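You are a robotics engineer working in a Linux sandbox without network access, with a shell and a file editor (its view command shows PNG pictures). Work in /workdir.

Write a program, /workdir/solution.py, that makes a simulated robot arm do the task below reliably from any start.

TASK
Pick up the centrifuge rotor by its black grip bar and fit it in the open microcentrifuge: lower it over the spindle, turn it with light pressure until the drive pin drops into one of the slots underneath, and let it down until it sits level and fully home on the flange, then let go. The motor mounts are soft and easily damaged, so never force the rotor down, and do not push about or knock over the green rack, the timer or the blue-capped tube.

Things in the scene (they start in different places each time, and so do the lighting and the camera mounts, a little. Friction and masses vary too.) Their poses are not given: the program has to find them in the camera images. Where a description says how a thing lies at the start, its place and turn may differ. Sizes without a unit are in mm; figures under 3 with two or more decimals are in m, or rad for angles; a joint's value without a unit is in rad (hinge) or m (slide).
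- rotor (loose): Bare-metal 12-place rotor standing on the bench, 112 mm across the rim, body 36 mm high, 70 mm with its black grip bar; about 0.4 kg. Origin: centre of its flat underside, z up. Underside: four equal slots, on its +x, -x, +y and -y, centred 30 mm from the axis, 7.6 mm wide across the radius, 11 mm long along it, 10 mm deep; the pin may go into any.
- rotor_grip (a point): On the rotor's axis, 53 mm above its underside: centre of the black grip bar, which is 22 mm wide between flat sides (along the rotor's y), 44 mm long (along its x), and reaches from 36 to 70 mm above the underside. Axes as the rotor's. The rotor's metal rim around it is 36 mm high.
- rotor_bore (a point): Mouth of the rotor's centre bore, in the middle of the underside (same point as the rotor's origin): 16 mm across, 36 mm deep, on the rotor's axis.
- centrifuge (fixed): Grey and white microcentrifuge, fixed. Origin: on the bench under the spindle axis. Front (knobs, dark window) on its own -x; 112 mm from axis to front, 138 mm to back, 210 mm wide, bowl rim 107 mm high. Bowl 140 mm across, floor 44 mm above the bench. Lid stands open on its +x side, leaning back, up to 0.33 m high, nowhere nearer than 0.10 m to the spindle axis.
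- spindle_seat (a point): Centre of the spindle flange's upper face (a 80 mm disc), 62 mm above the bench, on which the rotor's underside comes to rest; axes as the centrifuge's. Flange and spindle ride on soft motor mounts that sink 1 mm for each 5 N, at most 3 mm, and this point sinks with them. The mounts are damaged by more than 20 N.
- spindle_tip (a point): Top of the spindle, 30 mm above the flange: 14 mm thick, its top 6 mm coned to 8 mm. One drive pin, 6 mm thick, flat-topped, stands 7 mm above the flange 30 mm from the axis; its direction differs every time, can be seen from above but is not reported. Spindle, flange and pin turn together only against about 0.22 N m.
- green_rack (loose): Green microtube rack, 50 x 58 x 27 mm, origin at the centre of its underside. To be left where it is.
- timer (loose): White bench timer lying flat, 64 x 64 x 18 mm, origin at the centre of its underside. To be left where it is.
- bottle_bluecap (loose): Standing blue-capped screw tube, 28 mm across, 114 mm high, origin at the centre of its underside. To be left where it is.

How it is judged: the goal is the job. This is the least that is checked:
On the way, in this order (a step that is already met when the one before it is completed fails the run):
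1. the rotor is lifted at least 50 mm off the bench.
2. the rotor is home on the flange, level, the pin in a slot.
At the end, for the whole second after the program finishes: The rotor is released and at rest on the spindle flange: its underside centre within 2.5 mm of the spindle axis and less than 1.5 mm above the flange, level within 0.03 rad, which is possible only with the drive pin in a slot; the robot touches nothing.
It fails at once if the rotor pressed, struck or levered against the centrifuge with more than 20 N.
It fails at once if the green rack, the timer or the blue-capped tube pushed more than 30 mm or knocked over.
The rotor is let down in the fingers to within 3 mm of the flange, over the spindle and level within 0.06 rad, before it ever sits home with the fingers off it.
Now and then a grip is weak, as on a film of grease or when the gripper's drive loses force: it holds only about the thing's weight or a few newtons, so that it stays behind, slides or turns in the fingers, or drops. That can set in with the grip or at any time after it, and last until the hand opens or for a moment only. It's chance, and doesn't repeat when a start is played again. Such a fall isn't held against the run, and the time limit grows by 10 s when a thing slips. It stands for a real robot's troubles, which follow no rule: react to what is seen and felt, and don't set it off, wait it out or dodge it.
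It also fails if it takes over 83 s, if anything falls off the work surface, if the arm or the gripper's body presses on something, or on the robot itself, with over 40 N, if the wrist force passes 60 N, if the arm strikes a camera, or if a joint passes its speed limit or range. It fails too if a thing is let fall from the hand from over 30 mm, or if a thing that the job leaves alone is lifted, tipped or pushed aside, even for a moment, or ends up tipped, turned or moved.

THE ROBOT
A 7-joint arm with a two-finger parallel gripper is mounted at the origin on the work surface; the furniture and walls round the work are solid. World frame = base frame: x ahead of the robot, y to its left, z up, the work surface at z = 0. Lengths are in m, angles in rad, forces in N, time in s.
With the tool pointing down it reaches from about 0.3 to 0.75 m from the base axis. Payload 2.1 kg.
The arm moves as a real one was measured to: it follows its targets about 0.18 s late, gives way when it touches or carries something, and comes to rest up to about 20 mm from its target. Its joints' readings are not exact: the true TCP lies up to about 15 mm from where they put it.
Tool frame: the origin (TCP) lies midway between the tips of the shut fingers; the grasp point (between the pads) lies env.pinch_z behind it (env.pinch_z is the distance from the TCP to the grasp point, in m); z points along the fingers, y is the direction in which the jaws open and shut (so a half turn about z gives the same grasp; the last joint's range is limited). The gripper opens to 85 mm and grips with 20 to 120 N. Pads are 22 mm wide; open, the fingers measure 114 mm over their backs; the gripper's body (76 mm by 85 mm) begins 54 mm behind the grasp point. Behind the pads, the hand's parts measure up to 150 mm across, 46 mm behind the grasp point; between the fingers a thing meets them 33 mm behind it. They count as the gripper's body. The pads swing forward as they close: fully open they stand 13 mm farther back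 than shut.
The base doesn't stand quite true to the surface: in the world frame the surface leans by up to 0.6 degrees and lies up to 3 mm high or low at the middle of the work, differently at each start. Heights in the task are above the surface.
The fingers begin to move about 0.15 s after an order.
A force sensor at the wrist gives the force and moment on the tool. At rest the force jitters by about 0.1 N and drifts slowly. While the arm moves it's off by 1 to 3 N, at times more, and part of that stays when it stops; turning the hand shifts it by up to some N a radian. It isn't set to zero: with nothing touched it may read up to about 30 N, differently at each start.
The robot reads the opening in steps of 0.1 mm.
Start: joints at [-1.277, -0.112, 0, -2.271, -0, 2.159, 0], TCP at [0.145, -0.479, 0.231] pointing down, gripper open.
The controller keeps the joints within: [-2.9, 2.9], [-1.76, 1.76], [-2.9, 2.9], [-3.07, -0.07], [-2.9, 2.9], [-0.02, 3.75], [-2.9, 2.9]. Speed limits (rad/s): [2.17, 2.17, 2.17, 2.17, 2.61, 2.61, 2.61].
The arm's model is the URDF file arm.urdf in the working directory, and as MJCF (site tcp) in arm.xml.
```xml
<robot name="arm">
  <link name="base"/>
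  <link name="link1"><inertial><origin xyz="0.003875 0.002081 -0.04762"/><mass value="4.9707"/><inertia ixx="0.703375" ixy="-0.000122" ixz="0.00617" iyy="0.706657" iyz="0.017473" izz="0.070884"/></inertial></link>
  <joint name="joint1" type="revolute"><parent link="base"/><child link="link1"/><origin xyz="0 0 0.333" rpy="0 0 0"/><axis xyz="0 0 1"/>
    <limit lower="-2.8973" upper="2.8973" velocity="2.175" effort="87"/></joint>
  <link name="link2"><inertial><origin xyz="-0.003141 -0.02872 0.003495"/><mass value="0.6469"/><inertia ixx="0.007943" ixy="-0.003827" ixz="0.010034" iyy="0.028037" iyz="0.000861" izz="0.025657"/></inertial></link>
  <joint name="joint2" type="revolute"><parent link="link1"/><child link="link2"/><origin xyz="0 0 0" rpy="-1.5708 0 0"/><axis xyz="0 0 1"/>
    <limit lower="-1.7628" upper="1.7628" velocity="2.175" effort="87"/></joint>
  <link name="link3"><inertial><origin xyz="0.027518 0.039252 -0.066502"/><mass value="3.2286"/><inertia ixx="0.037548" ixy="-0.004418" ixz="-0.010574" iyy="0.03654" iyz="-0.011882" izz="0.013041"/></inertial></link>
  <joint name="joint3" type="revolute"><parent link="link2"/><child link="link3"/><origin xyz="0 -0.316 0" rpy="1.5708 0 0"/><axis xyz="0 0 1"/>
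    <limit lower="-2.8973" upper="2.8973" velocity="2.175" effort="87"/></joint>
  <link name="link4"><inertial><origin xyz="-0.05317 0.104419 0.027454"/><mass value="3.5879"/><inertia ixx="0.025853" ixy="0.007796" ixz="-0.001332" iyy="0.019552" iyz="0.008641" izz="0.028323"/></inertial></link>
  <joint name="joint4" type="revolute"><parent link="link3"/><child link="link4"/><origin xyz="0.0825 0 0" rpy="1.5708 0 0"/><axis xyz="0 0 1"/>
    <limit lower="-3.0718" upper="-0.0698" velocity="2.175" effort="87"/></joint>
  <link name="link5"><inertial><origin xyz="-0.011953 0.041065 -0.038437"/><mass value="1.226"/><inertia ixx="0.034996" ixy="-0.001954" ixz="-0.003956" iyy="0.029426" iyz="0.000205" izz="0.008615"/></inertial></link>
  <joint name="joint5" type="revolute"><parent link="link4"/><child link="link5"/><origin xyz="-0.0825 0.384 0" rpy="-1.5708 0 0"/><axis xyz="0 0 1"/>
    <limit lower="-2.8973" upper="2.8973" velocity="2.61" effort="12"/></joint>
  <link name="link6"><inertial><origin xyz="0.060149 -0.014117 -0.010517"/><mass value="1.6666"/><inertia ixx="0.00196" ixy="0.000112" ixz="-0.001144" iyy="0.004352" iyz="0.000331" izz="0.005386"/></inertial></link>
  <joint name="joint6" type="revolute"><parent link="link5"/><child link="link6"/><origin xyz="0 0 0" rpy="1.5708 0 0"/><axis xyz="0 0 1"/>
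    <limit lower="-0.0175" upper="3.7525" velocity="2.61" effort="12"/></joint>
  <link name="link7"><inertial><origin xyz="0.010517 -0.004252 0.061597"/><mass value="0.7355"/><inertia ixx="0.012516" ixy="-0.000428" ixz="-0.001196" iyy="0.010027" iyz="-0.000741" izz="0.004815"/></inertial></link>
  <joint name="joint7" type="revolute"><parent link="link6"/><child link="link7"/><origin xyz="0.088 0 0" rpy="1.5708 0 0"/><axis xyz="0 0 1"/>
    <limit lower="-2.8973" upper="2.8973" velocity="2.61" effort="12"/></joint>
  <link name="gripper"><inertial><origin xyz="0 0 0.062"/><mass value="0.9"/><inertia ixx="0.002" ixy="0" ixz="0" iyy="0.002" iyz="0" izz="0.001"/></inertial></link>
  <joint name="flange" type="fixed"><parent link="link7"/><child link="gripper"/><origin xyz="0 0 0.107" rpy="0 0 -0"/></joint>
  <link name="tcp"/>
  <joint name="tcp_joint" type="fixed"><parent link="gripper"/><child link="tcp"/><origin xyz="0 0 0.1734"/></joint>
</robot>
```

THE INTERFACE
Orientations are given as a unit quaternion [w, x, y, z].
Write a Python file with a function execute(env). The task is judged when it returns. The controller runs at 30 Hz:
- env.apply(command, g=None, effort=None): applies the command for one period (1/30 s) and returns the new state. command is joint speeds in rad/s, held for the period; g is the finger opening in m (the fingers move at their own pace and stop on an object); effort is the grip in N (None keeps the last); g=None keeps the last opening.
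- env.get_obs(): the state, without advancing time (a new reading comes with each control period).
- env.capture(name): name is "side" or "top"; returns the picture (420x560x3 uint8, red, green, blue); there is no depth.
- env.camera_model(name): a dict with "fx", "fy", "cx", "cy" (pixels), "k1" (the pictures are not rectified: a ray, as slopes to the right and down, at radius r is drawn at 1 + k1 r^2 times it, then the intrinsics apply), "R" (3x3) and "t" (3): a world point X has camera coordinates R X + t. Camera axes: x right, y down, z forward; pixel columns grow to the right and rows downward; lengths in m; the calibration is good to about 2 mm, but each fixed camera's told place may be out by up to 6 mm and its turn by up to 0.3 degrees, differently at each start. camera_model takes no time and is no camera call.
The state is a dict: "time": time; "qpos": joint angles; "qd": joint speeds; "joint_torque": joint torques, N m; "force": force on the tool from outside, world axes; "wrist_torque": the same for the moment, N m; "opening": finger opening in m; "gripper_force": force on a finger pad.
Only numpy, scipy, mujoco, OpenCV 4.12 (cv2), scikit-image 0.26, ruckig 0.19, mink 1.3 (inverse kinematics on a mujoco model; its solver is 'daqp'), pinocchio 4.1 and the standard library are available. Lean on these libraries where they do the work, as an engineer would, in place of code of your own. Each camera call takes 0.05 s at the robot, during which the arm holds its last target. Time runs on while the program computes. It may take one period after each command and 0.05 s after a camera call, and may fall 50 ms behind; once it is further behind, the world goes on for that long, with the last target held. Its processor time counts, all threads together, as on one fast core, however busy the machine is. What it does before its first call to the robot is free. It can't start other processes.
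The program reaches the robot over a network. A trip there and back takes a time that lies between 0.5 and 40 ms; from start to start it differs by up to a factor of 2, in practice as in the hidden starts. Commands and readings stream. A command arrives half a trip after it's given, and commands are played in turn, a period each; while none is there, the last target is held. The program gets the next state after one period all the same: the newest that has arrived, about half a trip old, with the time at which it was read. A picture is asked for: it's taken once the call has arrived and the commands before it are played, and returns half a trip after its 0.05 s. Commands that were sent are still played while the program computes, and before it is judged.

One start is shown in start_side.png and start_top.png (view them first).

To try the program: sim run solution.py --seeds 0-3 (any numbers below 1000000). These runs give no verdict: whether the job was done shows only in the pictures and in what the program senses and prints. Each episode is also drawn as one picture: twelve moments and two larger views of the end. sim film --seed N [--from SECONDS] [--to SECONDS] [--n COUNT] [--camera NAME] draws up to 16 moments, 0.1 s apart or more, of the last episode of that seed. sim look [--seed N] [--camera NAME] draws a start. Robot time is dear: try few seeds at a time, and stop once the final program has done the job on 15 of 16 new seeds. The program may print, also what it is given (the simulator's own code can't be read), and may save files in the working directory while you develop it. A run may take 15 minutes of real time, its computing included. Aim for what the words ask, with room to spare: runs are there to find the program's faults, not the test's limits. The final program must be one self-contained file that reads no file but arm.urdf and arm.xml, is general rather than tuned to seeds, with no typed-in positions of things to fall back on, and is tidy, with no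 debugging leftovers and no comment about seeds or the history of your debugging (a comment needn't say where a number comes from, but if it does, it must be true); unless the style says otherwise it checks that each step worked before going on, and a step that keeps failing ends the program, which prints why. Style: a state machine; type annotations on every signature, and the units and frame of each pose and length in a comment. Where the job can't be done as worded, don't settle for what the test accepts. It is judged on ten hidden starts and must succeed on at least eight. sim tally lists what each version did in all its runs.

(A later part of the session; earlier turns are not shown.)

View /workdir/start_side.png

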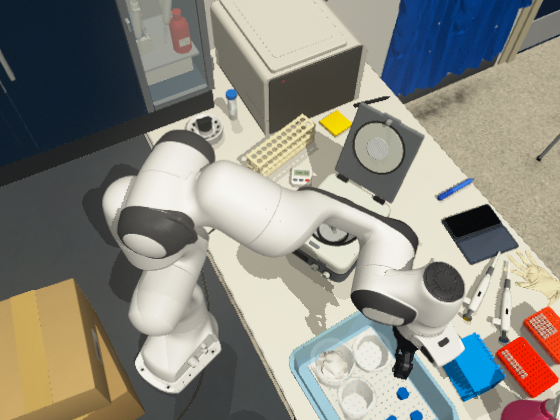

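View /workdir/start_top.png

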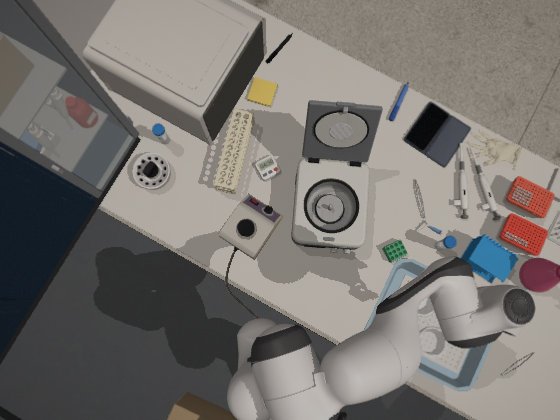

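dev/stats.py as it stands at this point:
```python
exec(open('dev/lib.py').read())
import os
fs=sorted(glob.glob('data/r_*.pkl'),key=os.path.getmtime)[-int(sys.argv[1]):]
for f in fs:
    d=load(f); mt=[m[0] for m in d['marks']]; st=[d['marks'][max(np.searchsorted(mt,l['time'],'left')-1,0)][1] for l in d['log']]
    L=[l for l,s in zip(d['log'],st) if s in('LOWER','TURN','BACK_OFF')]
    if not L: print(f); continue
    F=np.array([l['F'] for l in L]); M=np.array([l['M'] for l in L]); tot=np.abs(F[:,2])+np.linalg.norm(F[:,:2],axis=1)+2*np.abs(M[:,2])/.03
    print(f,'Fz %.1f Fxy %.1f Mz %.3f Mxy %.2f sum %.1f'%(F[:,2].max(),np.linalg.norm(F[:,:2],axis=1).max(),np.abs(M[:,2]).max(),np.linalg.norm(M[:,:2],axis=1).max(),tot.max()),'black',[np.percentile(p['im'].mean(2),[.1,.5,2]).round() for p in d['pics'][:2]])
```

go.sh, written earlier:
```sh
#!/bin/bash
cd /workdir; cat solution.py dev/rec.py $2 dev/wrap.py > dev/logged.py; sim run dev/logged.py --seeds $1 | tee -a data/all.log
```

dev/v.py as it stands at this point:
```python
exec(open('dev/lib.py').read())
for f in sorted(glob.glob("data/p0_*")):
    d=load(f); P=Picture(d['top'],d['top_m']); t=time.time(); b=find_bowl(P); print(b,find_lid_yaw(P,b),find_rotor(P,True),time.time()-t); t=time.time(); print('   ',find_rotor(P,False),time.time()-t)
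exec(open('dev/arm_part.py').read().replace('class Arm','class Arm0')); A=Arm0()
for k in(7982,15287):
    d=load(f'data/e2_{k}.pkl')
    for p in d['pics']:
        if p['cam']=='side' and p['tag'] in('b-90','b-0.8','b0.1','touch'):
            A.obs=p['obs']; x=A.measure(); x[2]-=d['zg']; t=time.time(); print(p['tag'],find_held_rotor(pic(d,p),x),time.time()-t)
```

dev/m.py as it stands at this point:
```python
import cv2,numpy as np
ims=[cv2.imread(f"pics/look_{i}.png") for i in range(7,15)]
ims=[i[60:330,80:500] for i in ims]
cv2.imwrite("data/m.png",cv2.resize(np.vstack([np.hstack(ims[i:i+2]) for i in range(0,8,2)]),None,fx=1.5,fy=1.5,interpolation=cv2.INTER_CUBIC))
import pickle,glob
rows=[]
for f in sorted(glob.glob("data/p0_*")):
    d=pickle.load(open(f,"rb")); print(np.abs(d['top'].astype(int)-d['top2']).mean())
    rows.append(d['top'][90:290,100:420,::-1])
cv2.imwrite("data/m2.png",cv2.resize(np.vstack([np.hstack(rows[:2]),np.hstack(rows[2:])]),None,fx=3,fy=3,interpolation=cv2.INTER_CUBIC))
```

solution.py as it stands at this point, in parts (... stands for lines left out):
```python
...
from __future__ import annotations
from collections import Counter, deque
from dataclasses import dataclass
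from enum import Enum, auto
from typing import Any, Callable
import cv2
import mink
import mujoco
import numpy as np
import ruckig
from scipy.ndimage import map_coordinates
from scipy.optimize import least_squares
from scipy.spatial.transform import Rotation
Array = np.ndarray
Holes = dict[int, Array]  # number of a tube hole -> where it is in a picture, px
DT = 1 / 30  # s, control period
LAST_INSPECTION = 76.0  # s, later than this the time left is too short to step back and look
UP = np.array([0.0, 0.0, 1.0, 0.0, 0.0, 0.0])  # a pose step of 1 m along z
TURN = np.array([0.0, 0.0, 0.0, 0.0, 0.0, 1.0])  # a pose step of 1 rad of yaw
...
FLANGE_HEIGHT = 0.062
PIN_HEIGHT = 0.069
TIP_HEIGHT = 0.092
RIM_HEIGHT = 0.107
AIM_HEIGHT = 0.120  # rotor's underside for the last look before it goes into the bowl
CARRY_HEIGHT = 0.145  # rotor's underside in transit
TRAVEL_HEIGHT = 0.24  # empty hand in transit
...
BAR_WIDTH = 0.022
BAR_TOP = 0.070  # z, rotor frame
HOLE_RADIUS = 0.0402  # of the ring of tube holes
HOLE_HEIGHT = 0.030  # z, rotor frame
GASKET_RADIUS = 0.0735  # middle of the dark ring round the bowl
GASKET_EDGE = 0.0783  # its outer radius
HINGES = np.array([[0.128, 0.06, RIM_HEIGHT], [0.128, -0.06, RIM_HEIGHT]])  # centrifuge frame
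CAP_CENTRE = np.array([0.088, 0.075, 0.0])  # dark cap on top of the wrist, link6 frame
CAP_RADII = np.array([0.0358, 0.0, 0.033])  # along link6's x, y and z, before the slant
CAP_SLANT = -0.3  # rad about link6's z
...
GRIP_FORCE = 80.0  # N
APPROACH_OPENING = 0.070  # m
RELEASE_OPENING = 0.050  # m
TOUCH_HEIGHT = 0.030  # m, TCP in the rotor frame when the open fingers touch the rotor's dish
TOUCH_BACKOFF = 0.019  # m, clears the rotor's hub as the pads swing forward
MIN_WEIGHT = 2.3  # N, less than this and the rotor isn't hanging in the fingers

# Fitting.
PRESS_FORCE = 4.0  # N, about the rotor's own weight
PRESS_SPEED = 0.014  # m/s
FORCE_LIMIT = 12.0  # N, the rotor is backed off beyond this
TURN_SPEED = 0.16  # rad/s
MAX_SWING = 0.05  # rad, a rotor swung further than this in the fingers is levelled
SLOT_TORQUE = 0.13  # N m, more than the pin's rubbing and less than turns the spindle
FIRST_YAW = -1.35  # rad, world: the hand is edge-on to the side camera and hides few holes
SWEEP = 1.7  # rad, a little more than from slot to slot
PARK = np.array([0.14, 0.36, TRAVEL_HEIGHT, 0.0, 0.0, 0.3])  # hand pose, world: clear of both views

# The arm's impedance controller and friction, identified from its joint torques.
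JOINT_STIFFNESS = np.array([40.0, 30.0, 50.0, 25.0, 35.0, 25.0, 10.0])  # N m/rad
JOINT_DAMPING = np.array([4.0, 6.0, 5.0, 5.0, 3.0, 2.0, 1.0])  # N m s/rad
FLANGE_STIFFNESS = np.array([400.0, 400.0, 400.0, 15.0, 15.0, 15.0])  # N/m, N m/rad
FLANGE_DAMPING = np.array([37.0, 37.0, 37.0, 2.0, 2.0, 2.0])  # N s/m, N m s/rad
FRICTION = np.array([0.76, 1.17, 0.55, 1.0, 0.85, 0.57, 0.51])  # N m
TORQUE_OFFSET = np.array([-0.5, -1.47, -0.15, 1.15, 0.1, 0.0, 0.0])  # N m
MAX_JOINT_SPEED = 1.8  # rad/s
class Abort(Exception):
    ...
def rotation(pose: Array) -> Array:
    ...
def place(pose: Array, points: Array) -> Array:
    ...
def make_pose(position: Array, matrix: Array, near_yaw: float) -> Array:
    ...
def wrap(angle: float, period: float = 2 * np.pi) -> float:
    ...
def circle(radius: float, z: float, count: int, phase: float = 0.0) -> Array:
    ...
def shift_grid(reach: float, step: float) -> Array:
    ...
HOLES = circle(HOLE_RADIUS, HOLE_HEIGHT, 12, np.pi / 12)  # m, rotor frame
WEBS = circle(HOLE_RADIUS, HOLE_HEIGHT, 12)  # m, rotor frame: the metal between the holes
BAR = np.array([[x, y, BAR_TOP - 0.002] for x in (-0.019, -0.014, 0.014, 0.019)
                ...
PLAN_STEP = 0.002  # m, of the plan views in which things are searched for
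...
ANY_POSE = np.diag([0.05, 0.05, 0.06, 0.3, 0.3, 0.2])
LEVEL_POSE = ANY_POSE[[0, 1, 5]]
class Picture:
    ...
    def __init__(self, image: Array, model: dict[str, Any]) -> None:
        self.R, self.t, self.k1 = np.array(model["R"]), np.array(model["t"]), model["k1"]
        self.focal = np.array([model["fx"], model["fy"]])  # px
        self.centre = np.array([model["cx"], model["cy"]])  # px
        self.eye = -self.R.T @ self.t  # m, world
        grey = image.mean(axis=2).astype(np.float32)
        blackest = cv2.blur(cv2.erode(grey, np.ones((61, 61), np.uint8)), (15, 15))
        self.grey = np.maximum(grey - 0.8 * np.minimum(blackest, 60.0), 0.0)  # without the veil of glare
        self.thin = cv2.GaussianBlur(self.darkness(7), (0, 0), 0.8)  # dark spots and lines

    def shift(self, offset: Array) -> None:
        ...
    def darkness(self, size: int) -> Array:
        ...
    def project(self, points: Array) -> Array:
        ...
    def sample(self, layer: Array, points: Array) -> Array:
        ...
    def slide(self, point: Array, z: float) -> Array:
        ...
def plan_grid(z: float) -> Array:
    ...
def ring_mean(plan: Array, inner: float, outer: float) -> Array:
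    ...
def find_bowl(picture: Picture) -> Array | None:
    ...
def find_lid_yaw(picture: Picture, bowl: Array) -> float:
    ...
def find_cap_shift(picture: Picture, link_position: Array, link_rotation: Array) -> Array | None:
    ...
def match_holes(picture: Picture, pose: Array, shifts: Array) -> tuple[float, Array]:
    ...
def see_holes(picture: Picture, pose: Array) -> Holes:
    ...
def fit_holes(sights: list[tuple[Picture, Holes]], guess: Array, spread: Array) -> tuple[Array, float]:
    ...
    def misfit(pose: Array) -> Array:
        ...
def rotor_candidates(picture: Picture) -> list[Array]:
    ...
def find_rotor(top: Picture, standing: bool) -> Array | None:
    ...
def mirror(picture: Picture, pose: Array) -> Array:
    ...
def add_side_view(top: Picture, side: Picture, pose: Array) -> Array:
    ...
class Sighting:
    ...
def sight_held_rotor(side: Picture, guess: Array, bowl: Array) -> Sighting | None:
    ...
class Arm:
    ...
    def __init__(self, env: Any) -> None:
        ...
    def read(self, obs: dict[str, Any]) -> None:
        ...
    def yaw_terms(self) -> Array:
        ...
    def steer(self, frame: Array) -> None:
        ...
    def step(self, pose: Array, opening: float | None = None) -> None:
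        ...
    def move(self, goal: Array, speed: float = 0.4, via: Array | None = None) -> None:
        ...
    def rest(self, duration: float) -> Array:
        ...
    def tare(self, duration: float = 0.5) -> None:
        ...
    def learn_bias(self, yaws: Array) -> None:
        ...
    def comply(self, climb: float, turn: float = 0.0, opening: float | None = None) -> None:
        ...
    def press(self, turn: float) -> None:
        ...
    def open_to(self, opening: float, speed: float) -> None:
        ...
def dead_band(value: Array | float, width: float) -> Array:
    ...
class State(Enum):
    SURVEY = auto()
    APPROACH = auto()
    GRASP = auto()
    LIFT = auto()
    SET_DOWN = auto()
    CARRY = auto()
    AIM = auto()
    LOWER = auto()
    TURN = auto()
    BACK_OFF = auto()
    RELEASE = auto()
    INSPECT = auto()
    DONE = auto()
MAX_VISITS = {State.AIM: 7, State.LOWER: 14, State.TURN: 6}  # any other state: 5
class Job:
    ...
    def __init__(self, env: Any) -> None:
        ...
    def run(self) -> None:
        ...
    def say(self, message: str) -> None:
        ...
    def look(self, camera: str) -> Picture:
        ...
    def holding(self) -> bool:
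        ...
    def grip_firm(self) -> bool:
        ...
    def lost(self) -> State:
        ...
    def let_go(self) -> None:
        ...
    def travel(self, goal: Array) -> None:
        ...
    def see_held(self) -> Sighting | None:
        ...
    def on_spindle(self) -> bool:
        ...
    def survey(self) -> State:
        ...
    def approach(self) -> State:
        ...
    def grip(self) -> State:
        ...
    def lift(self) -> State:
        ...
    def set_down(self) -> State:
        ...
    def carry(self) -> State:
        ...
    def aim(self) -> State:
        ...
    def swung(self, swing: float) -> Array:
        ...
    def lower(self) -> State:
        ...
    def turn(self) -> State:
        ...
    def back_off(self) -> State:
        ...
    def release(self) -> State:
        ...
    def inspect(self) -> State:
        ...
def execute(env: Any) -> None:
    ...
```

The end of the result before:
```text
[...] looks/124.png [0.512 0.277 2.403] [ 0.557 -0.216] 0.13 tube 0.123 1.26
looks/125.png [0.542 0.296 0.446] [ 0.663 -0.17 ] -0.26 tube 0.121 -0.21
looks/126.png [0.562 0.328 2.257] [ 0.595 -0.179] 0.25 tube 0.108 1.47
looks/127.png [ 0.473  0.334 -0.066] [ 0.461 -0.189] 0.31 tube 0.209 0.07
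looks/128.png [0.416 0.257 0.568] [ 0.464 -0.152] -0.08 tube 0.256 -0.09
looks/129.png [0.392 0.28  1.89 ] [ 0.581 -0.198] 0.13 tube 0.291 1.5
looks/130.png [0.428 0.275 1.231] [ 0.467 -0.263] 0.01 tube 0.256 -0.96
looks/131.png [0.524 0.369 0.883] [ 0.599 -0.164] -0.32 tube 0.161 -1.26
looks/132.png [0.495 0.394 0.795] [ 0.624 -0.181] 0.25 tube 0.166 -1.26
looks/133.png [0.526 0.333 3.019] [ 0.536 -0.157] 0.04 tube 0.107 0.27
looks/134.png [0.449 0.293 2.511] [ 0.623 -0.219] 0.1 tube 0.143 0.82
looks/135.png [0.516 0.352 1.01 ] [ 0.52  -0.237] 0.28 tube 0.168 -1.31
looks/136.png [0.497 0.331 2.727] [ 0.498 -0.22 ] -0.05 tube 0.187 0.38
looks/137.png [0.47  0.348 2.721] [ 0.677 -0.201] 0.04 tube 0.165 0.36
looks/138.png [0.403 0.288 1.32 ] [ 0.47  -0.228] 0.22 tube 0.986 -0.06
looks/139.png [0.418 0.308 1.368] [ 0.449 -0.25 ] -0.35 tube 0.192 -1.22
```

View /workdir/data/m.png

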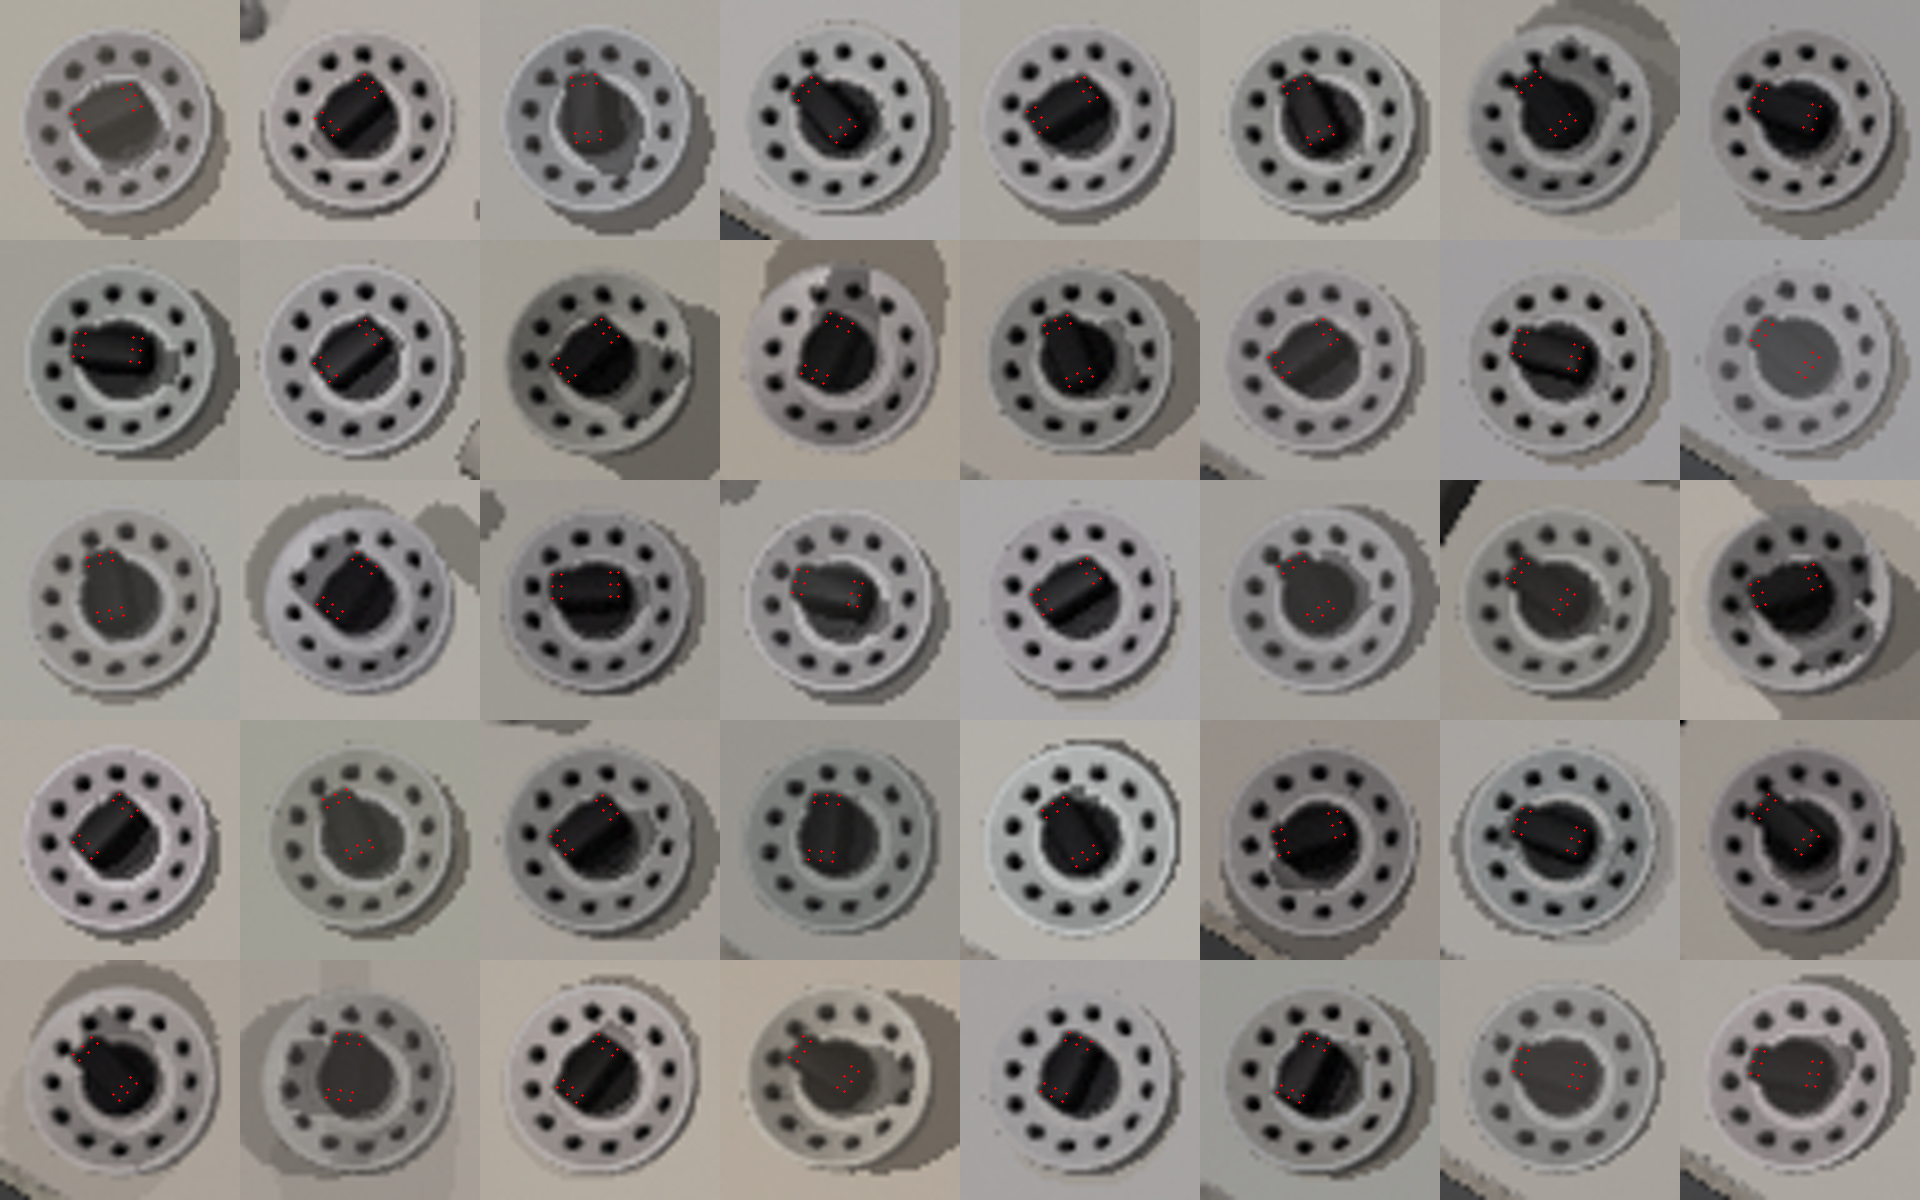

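```bash
cd /workdir; sed -i 's/np.minimum(blackest, 60.0)/np.minimum(blackest, 100.0)/' solution.py; sed -i 's/MAX_SWING = 0.05 /MAX_SWING = 0.06 /' solution.py; for s in 122 132 101 115 120 106; do dev/go.sh $s > data/o_$s.txt & done; wait; cat data/o_{122,132,101,115,120,106}.txt | grep -v -E '  [A-Z_]+$'; python3 dev/stats.py 6
```

View /workdir/looks/122.png

```text
seed 122: ran (48.65 s, 0.97 s of it while the program computed)
  peaks (forces smoothed over 0.04 s; joint_speed as a share of its limit): {'wrist_N': 23.67, 'joint_speed': 0.54}
  printed:
     13.7 s  the fingers closed to 0 mm, which isn't the bar
     18.3 s  the rotor is 629.6 mm from the spindle, -2.5 mm above the bench and leans 0.013 rad
     28.4 s  weight 3.9 N
     32.3 s  off the spindle by [  1.3 -10.5] mm
     33.6 s  off the spindle by [1.  0.5] mm
     38.9 s  the rotor rests 69.7 mm above the bench
     41.5 s  the rotor rests 62.9 mm above the bench
     47.1 s  the rotor is 1.2 mm from the spindle, 60.5 mm above the bench and leans 0.017 rad
     47.1 s  done
    top_shift [-0.008 -0.004  0.   ] bench -0.003008775407442689 lid -0.23159265358981207 bowl [ 0.4934 -0.2605  0.    ] [ 0.50559734 -0.2680289   0.        ]
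    saved data/r_27969.pkl
seed 122 drawn, picture: /workdir/pics/film_26_122.png
1 run
seed 132: ran (34.71 s, 0.53 s of it while the program computed)
  peaks (forces smoothed over 0.04 s; joint_speed as a share of its limit): {'wrist_N': 5.76, 'joint_speed': 0.54}
  printed:
     17.3 s  weight 4.3 N
     21.2 s  off the spindle by [-0.3  2.5] mm
     22.4 s  off the spindle by [0.1 0.3] mm
     27.7 s  the rotor rests 63.4 mm above the bench
     33.2 s  the rotor is 0.8 mm from the spindle, 60.7 mm above the bench and leans 0.008 rad
     33.2 s  done
    top_shift [ 0.001 -0.005  0.   ] bench -0.0012373515443429434 lid 0.2784073464101846 bowl [ 0.6153 -0.2121  0.    ] [ 0.6016193  -0.20244847  0.        ]
    saved data/r_55882.pkl
seed 132 drawn, picture: /workdir/pics/film_23_132.png
1 run
seed 101: ran (49.48 s, 0.55 s of it while the program computed)
  peaks (forces smoothed over 0.04 s; joint_speed as a share of its limit): {'wrist_N': 5.4, 'joint_speed': 0.64}
  printed:
     16.4 s  the grip is poor
     23.4 s  weight 3.9 N
     26.9 s  off the spindle by [-2.6  1.1] mm
     28.1 s  off the spindle by [ 0.8 -0.4] mm
     33.1 s  the rotor rests 70.6 mm above the bench
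     42.6 s  the rotor rests 62.1 mm above the bench
     47.9 s  the rotor is 1.2 mm from the spindle, 60.7 mm above the bench and leans 0.019 rad
     47.9 s  done
    top_shift [-0.003  0.     0.   ] bench -0.004283980765479957 lid -0.021592653589813438 bowl [ 0.5203 -0.1705  0.    ] [ 0.52055909 -0.17376888  0.        ]
    saved data/r_40581.pkl
seed 101 drawn, picture: /workdir/pics/film_25_101.png
1 run
seed 115: ran (43.8 s, 0.5 s of it while the program computed)
  peaks (forces smoothed over 0.04 s; joint_speed as a share of its limit): {'wrist_N': 5.4, 'joint_speed': 0.56}
  printed:
     17.4 s  weight 3.8 N
     21.1 s  off the spindle by [-4.  -3.5] mm
     22.4 s  off the spindle by [0.2 0.3] mm
     27.2 s  the rotor rests 69.4 mm above the bench
     36.7 s  the rotor rests 60.5 mm above the bench
     42.2 s  the rotor is 1.0 mm from the spindle, 60.6 mm above the bench and leans 0.015 rad
     42.2 s  done
    top_shift [-0.004  0.     0.   ] bench -0.005408123064893543 lid 0.2484073464101848 bowl [ 0.6008 -0.2305  0.    ] [ 0.60644539 -0.23277865  0.        ]
    saved data/r_15412.pkl
seed 115 drawn, picture: /workdir/pics/film_21_115.png
1 run
seed 120: ran (39.78 s, 0.47 s of it while the program computed)
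  peaks (forces smoothed over 0.04 s; joint_speed as a share of its limit): {'wrist_N': 5.04, 'joint_speed': 0.64}
  printed:
     17.1 s  weight 3.3 N
     20.8 s  off the spindle by [-4.9  5. ] mm
     22.1 s  off the spindle by [0.3 0.5] mm
     27.1 s  the rotor rests 69.1 mm above the bench
     32.6 s  the rotor rests 62.1 mm above the bench
     38.2 s  the rotor is 0.8 mm from the spindle, 60.3 mm above the bench and leans 0.011 rad
     38.2 s  done
    top_shift [-0.004 -0.007  0.   ] bench -0.0004884584995713051 lid 0.008407346410186367 bowl [ 0.6657 -0.2196  0.    ] [ 0.6575024  -0.21160626  0.        ]
    saved data/r_46253.pkl
seed 120 drawn, picture: /workdir/pics/film_24_120.png
1 run
seed 106: ran (34.88 s, 0.53 s of it while the program computed)
  peaks (forces smoothed over 0.04 s; joint_speed as a share of its limit): {'wrist_N': 5.17, 'joint_speed': 0.54}
  printed:
     17.1 s  weight 3.5 N
     20.7 s  off the spindle by [-2.2  7.1] mm
     21.9 s  off the spindle by [ 0.2 -0.4] mm
     27.9 s  the rotor rests 61.1 mm above the bench
     33.3 s  the rotor is 0.9 mm from the spindle, 60.4 mm above the bench and leans 0.023 rad
     33.3 s  done
    top_shift [-0.005 -0.006  0.   ] bench 0.000899376196363405 lid 0.03840734641018617 bowl [ 0.6179 -0.1979  0.    ] [ 0.61980944 -0.19637026  0.        ]
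    saved data/r_53199.pkl
seed 106 drawn, picture: /workdir/pics/film_22_106.png
1 run
data/r_53199.pkl Fz 3.4 Fxy 1.9 Mz 0.018 Mxy 0.21 sum 4.7 black [array([ 6., 15., 19.]), array([ 6., 12., 17.])]
data/r_55882.pkl Fz 2.9 Fxy 1.7 Mz 0.054 Mxy 0.16 sum 8.0 black [array([ 7., 17., 20.]), array([16., 18., 19.])]
data/r_15412.pkl Fz 6.0 Fxy 2.9 Mz 0.070 Mxy 0.45 sum 10.4 black [array([ 6.,  8., 11.]), array([ 8.,  9., 11.])]
data/r_46253.pkl Fz 5.0 Fxy 2.5 Mz 0.079 Mxy 0.50 sum 9.5 black [array([ 7., 10., 12.]), array([ 7., 11., 12.])]
data/r_27969.pkl Fz 6.3 Fxy 3.4 Mz 0.075 Mxy 0.28 sum 14.3 black [array([ 9., 10., 12.]), array([ 6., 10., 12.])]
data/r_40581.pkl Fz 5.4 Fxy 2.9 Mz 0.036 Mxy 0.35 sum 9.7 black [array([ 8., 13., 16.]), array([ 5.,  9., 13.])]
```

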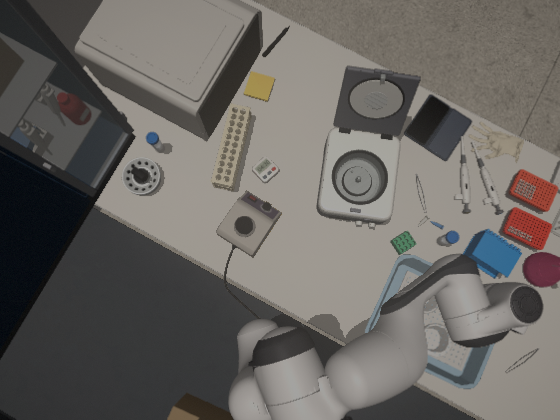

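```bash
cd /workdir; python3 - <<'E'
exec(open('dev/lib.py').read())
d=load(27969); logplot(d,'data/m.png',8,31)
o=[crop(p['im'],pic(d,p).project(np.array([.53,.38,.2])),75,4) for p in d['pics'] if p['cam']=='top'][:3]
cv2.imwrite('data/m2.png',np.hstack(o)); print(find_rotor(pic(d,d['pics'][0]),True))
E
sim film --seed 122 --from 9 --to 15 --n 6 --camera top
```

View /workdir/data/m.png

View /workdir/data/m2.png

```text
[0.5281 0.3674 0.     0.     0.     0.9521]
picture: /workdir/pics/part_0_122.png
```

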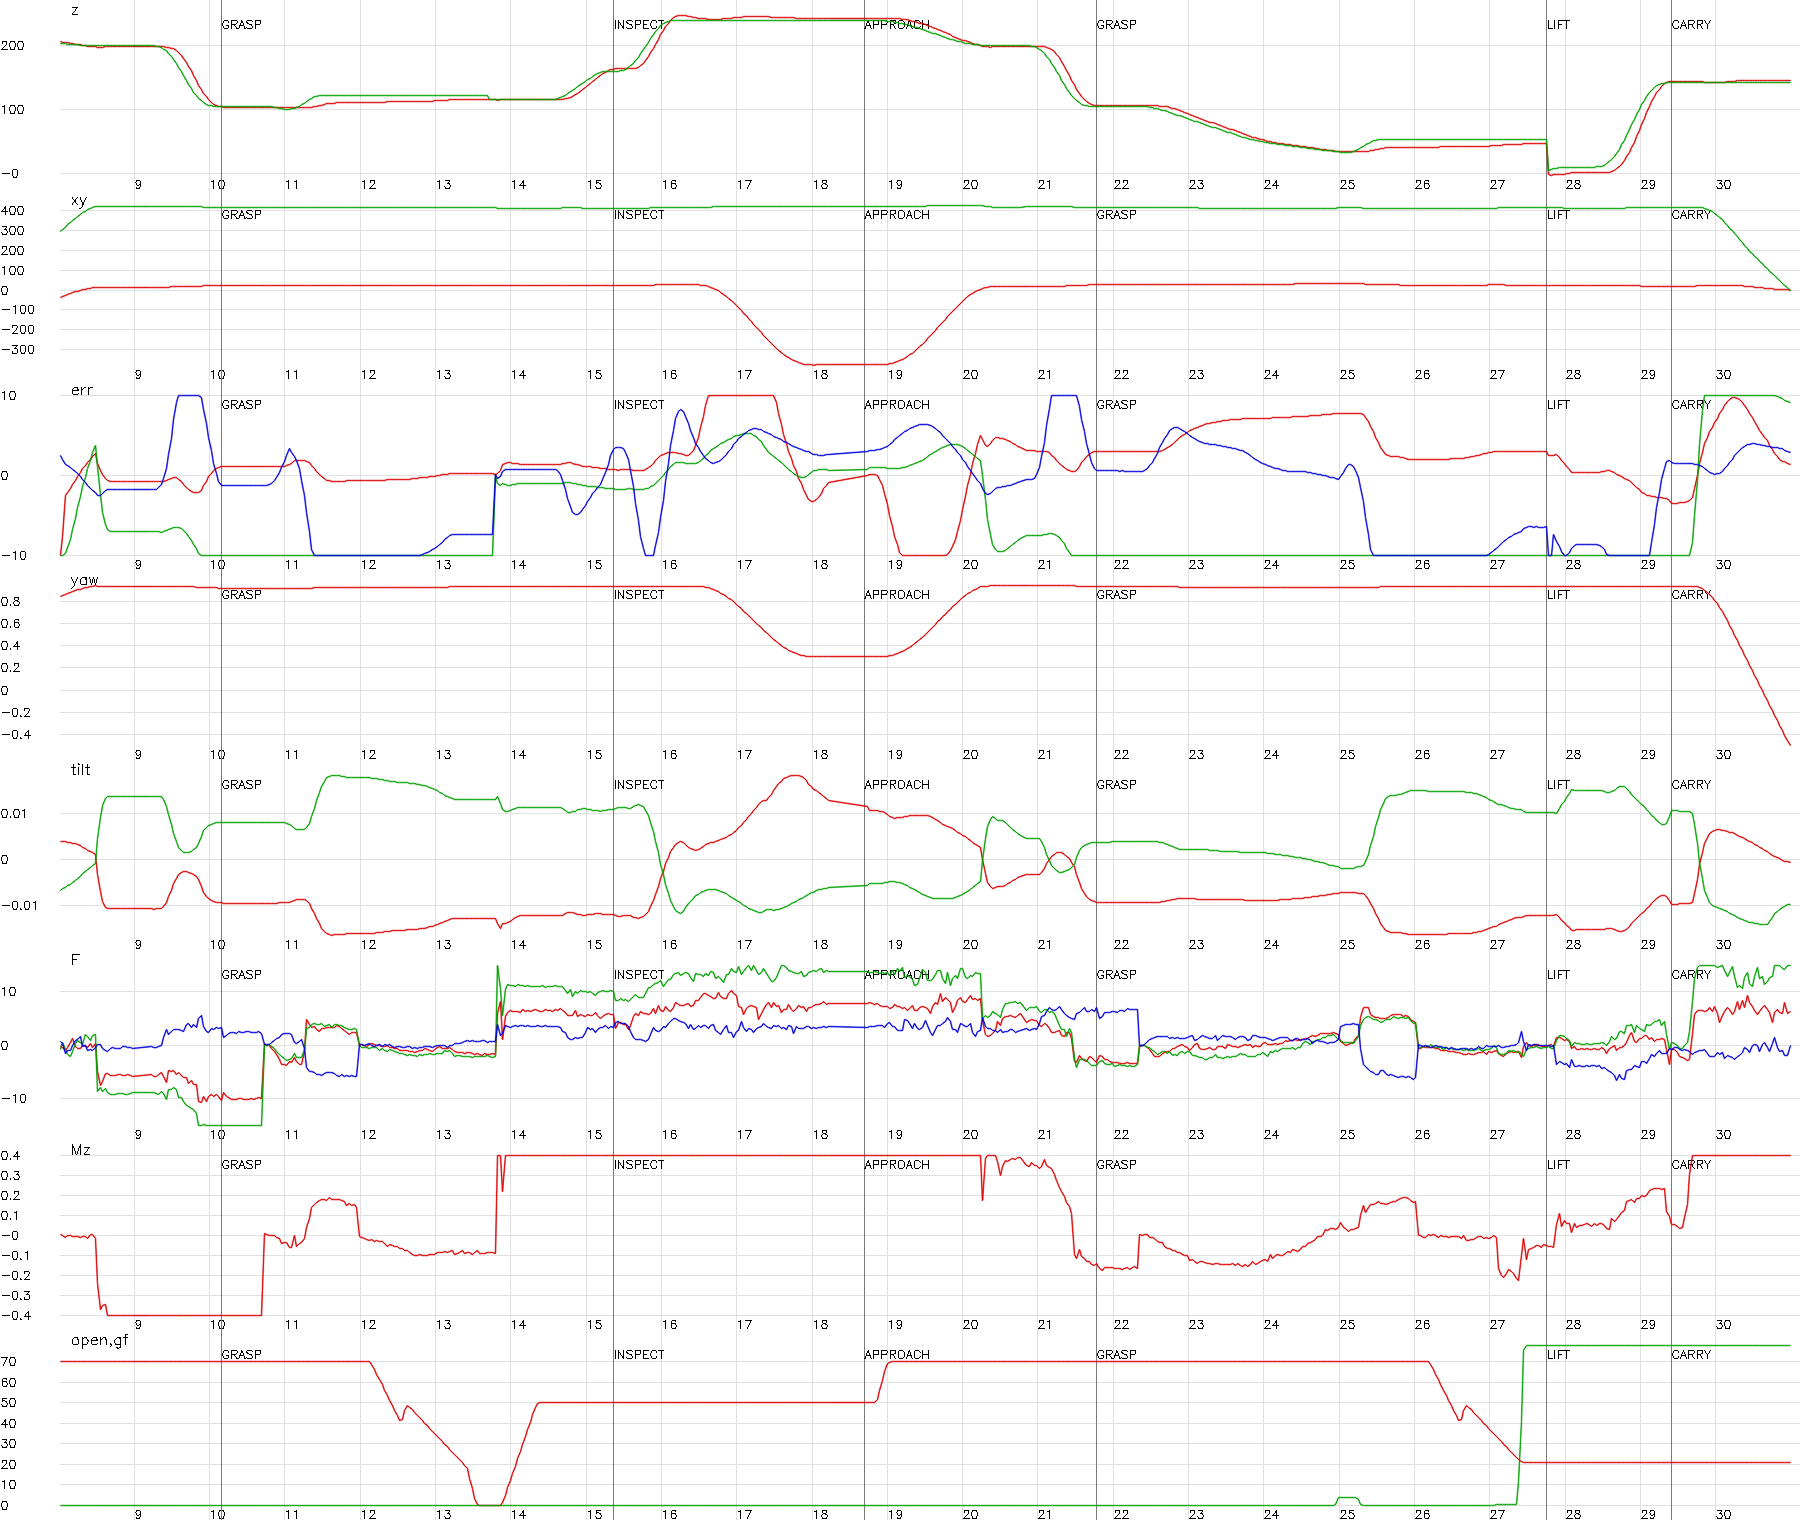

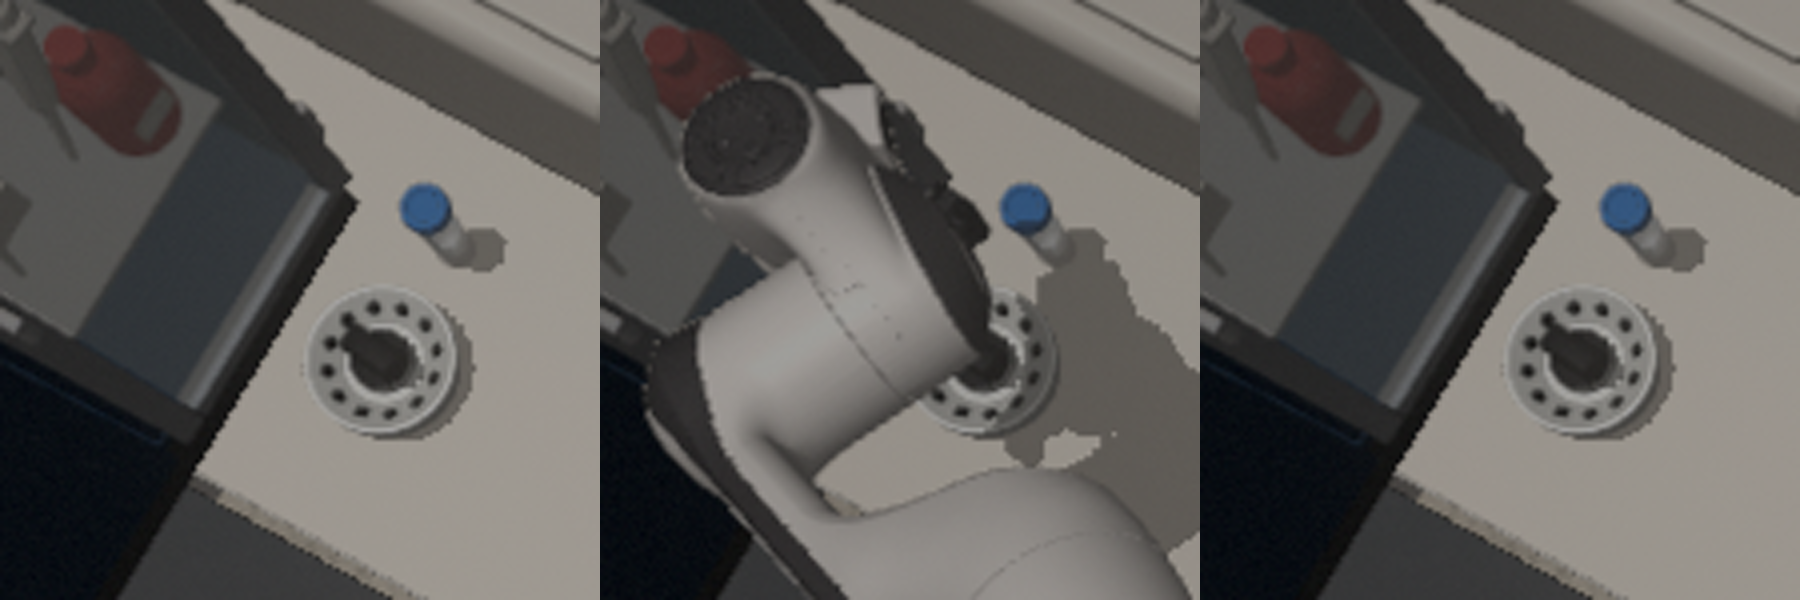

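```bash
cd /workdir; python3 - <<'E'
exec(open('dev/lib.py').read())
d=load(27969)
for t in (8.9,9.2,10.3,10.5):
    l=[l for l in d['log'] if l['time']>t][0]; print(t,l['pose'],l['ref'],l['F'],l['M'], 'lever',np.cross(l['F'],l['M'])/(l['F']@l['F']))
def wall(P):
    pts=[]
    for x in np.arange(.5,.62,.01):
        ys=np.arange(.6,.3,-.001); X=np.c_[np.full(len(ys),x),ys,0*ys]; g=P.sample(P.grey,X); i=np.where(g<35)[0]
        i=i[:np.argmax(np.diff(np.r_[i,999])>12)+1] if len(i) else i
        if len(i): pts.append([x,ys[i[-1]]])
    return np.array(pts)
P=pic(d,d['pics'][0]); s=np.arange(0,.4,.0005)
im=P.sample(d['pics'][0]['im'].mean(2),np.stack(np.broadcast_arrays(.75-s[:,None],.6-s[None,:],0.),-1)).astype(np.uint8); im=cv2.cvtColor(im,8)
for k in range(0,800,100): cv2.line(im,(k,0),(k,800),(0,255,0)); cv2.line(im,(0,k),(800,k),(0,255,0)); cv2.putText(im,f"{.75-k*.0005:.2f}",(0,k+12),0,.5,(0,255,255)); cv2.putText(im,f"{.6-k*.0005:.2f}",(k,790),0,.5,(0,255,255))
cv2.imwrite('data/m.png',im)
m=d['top_m']; D=[]
for f in sorted(glob.glob('looks/*.png')):
    P=Picture(cv2.imread(f)[...,::-1].copy(),m); r=find_rotor(P,True); rr=np.arange(.06,.3,.001); g=P.sample(P.grey,r[:3]+rr[:,None]*[np.cos(1.03),np.sin(1.03),0]); D.append((rr[np.argmax(g<.45*g.max())].round(3),f[6:9],round(wrap(r[5],np.pi),2)))
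print(sorted(D)[:14])
E
```

View /workdir/data/m.png

View /workdir/pics/part_0_122.png

```text
8.9 [ 0.5273  0.3602  0.1982 -0.0106  0.0136  0.9307] [0.5281 0.3674 0.2    0.     0.     0.9521] [-5.5223 -9.2299 -0.3916] [ 0.8832 -0.5027 -0.4544] lever [ 0.0345 -0.0246  0.0943]
9.2 [ 0.5273  0.3602  0.1982 -0.0106  0.0136  0.9307] [0.5281 0.3674 0.2    0.     0.     0.9521] [-5.6132 -8.9838 -0.214 ] [ 0.8419 -0.5135 -0.4529] lever [ 0.0353 -0.0243  0.093 ]
10.3 [ 0.5372  0.3569  0.1036 -0.0094  0.0081  0.9187] [0.5361 0.3714 0.105  0.     0.     0.9521] [-10.1477 -16.6543   2.375 ] [ 1.627  -1.1034 -0.8625] lever [ 0.044  -0.0127  0.0992]
10.5 [ 0.5372  0.3569  0.1036 -0.0094  0.008   0.9187] [0.5361 0.3714 0.105  0.     0.     0.9521] [-10.2885 -16.5226   2.5126] [ 1.6164 -1.1302 -0.8524] lever [ 0.0439 -0.0122  0.0995]
[(np.float64(0.089), '122', np.float64(0.95)), (np.float64(0.108), '131', np.float64(0.86)), (np.float64(0.113), '118', np.float64(-1.57)), (np.float64(0.118), '106', np.float64(0.66)), (np.float64(0.119), '117', np.float64(-0.64)), (np.float64(0.121), '104', np.float64(-1.03)), (np.float64(0.132), '132', np.float64(0.77)), (np.float64(0.132), '133', np.float64(-0.15)), (np.float64(0.135), '135', np.float64(0.98)), (np.float64(0.14), '123', np.float64(-1.28)), (np.float64(0.146), '107', np.float64(1.22)), (np.float64(0.146), '116', np.float64(0.2)), (np.float64(0.154), '126', np.float64(-0.91)), (np.float64(0.155), '121', np.float64(0.55))]
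```

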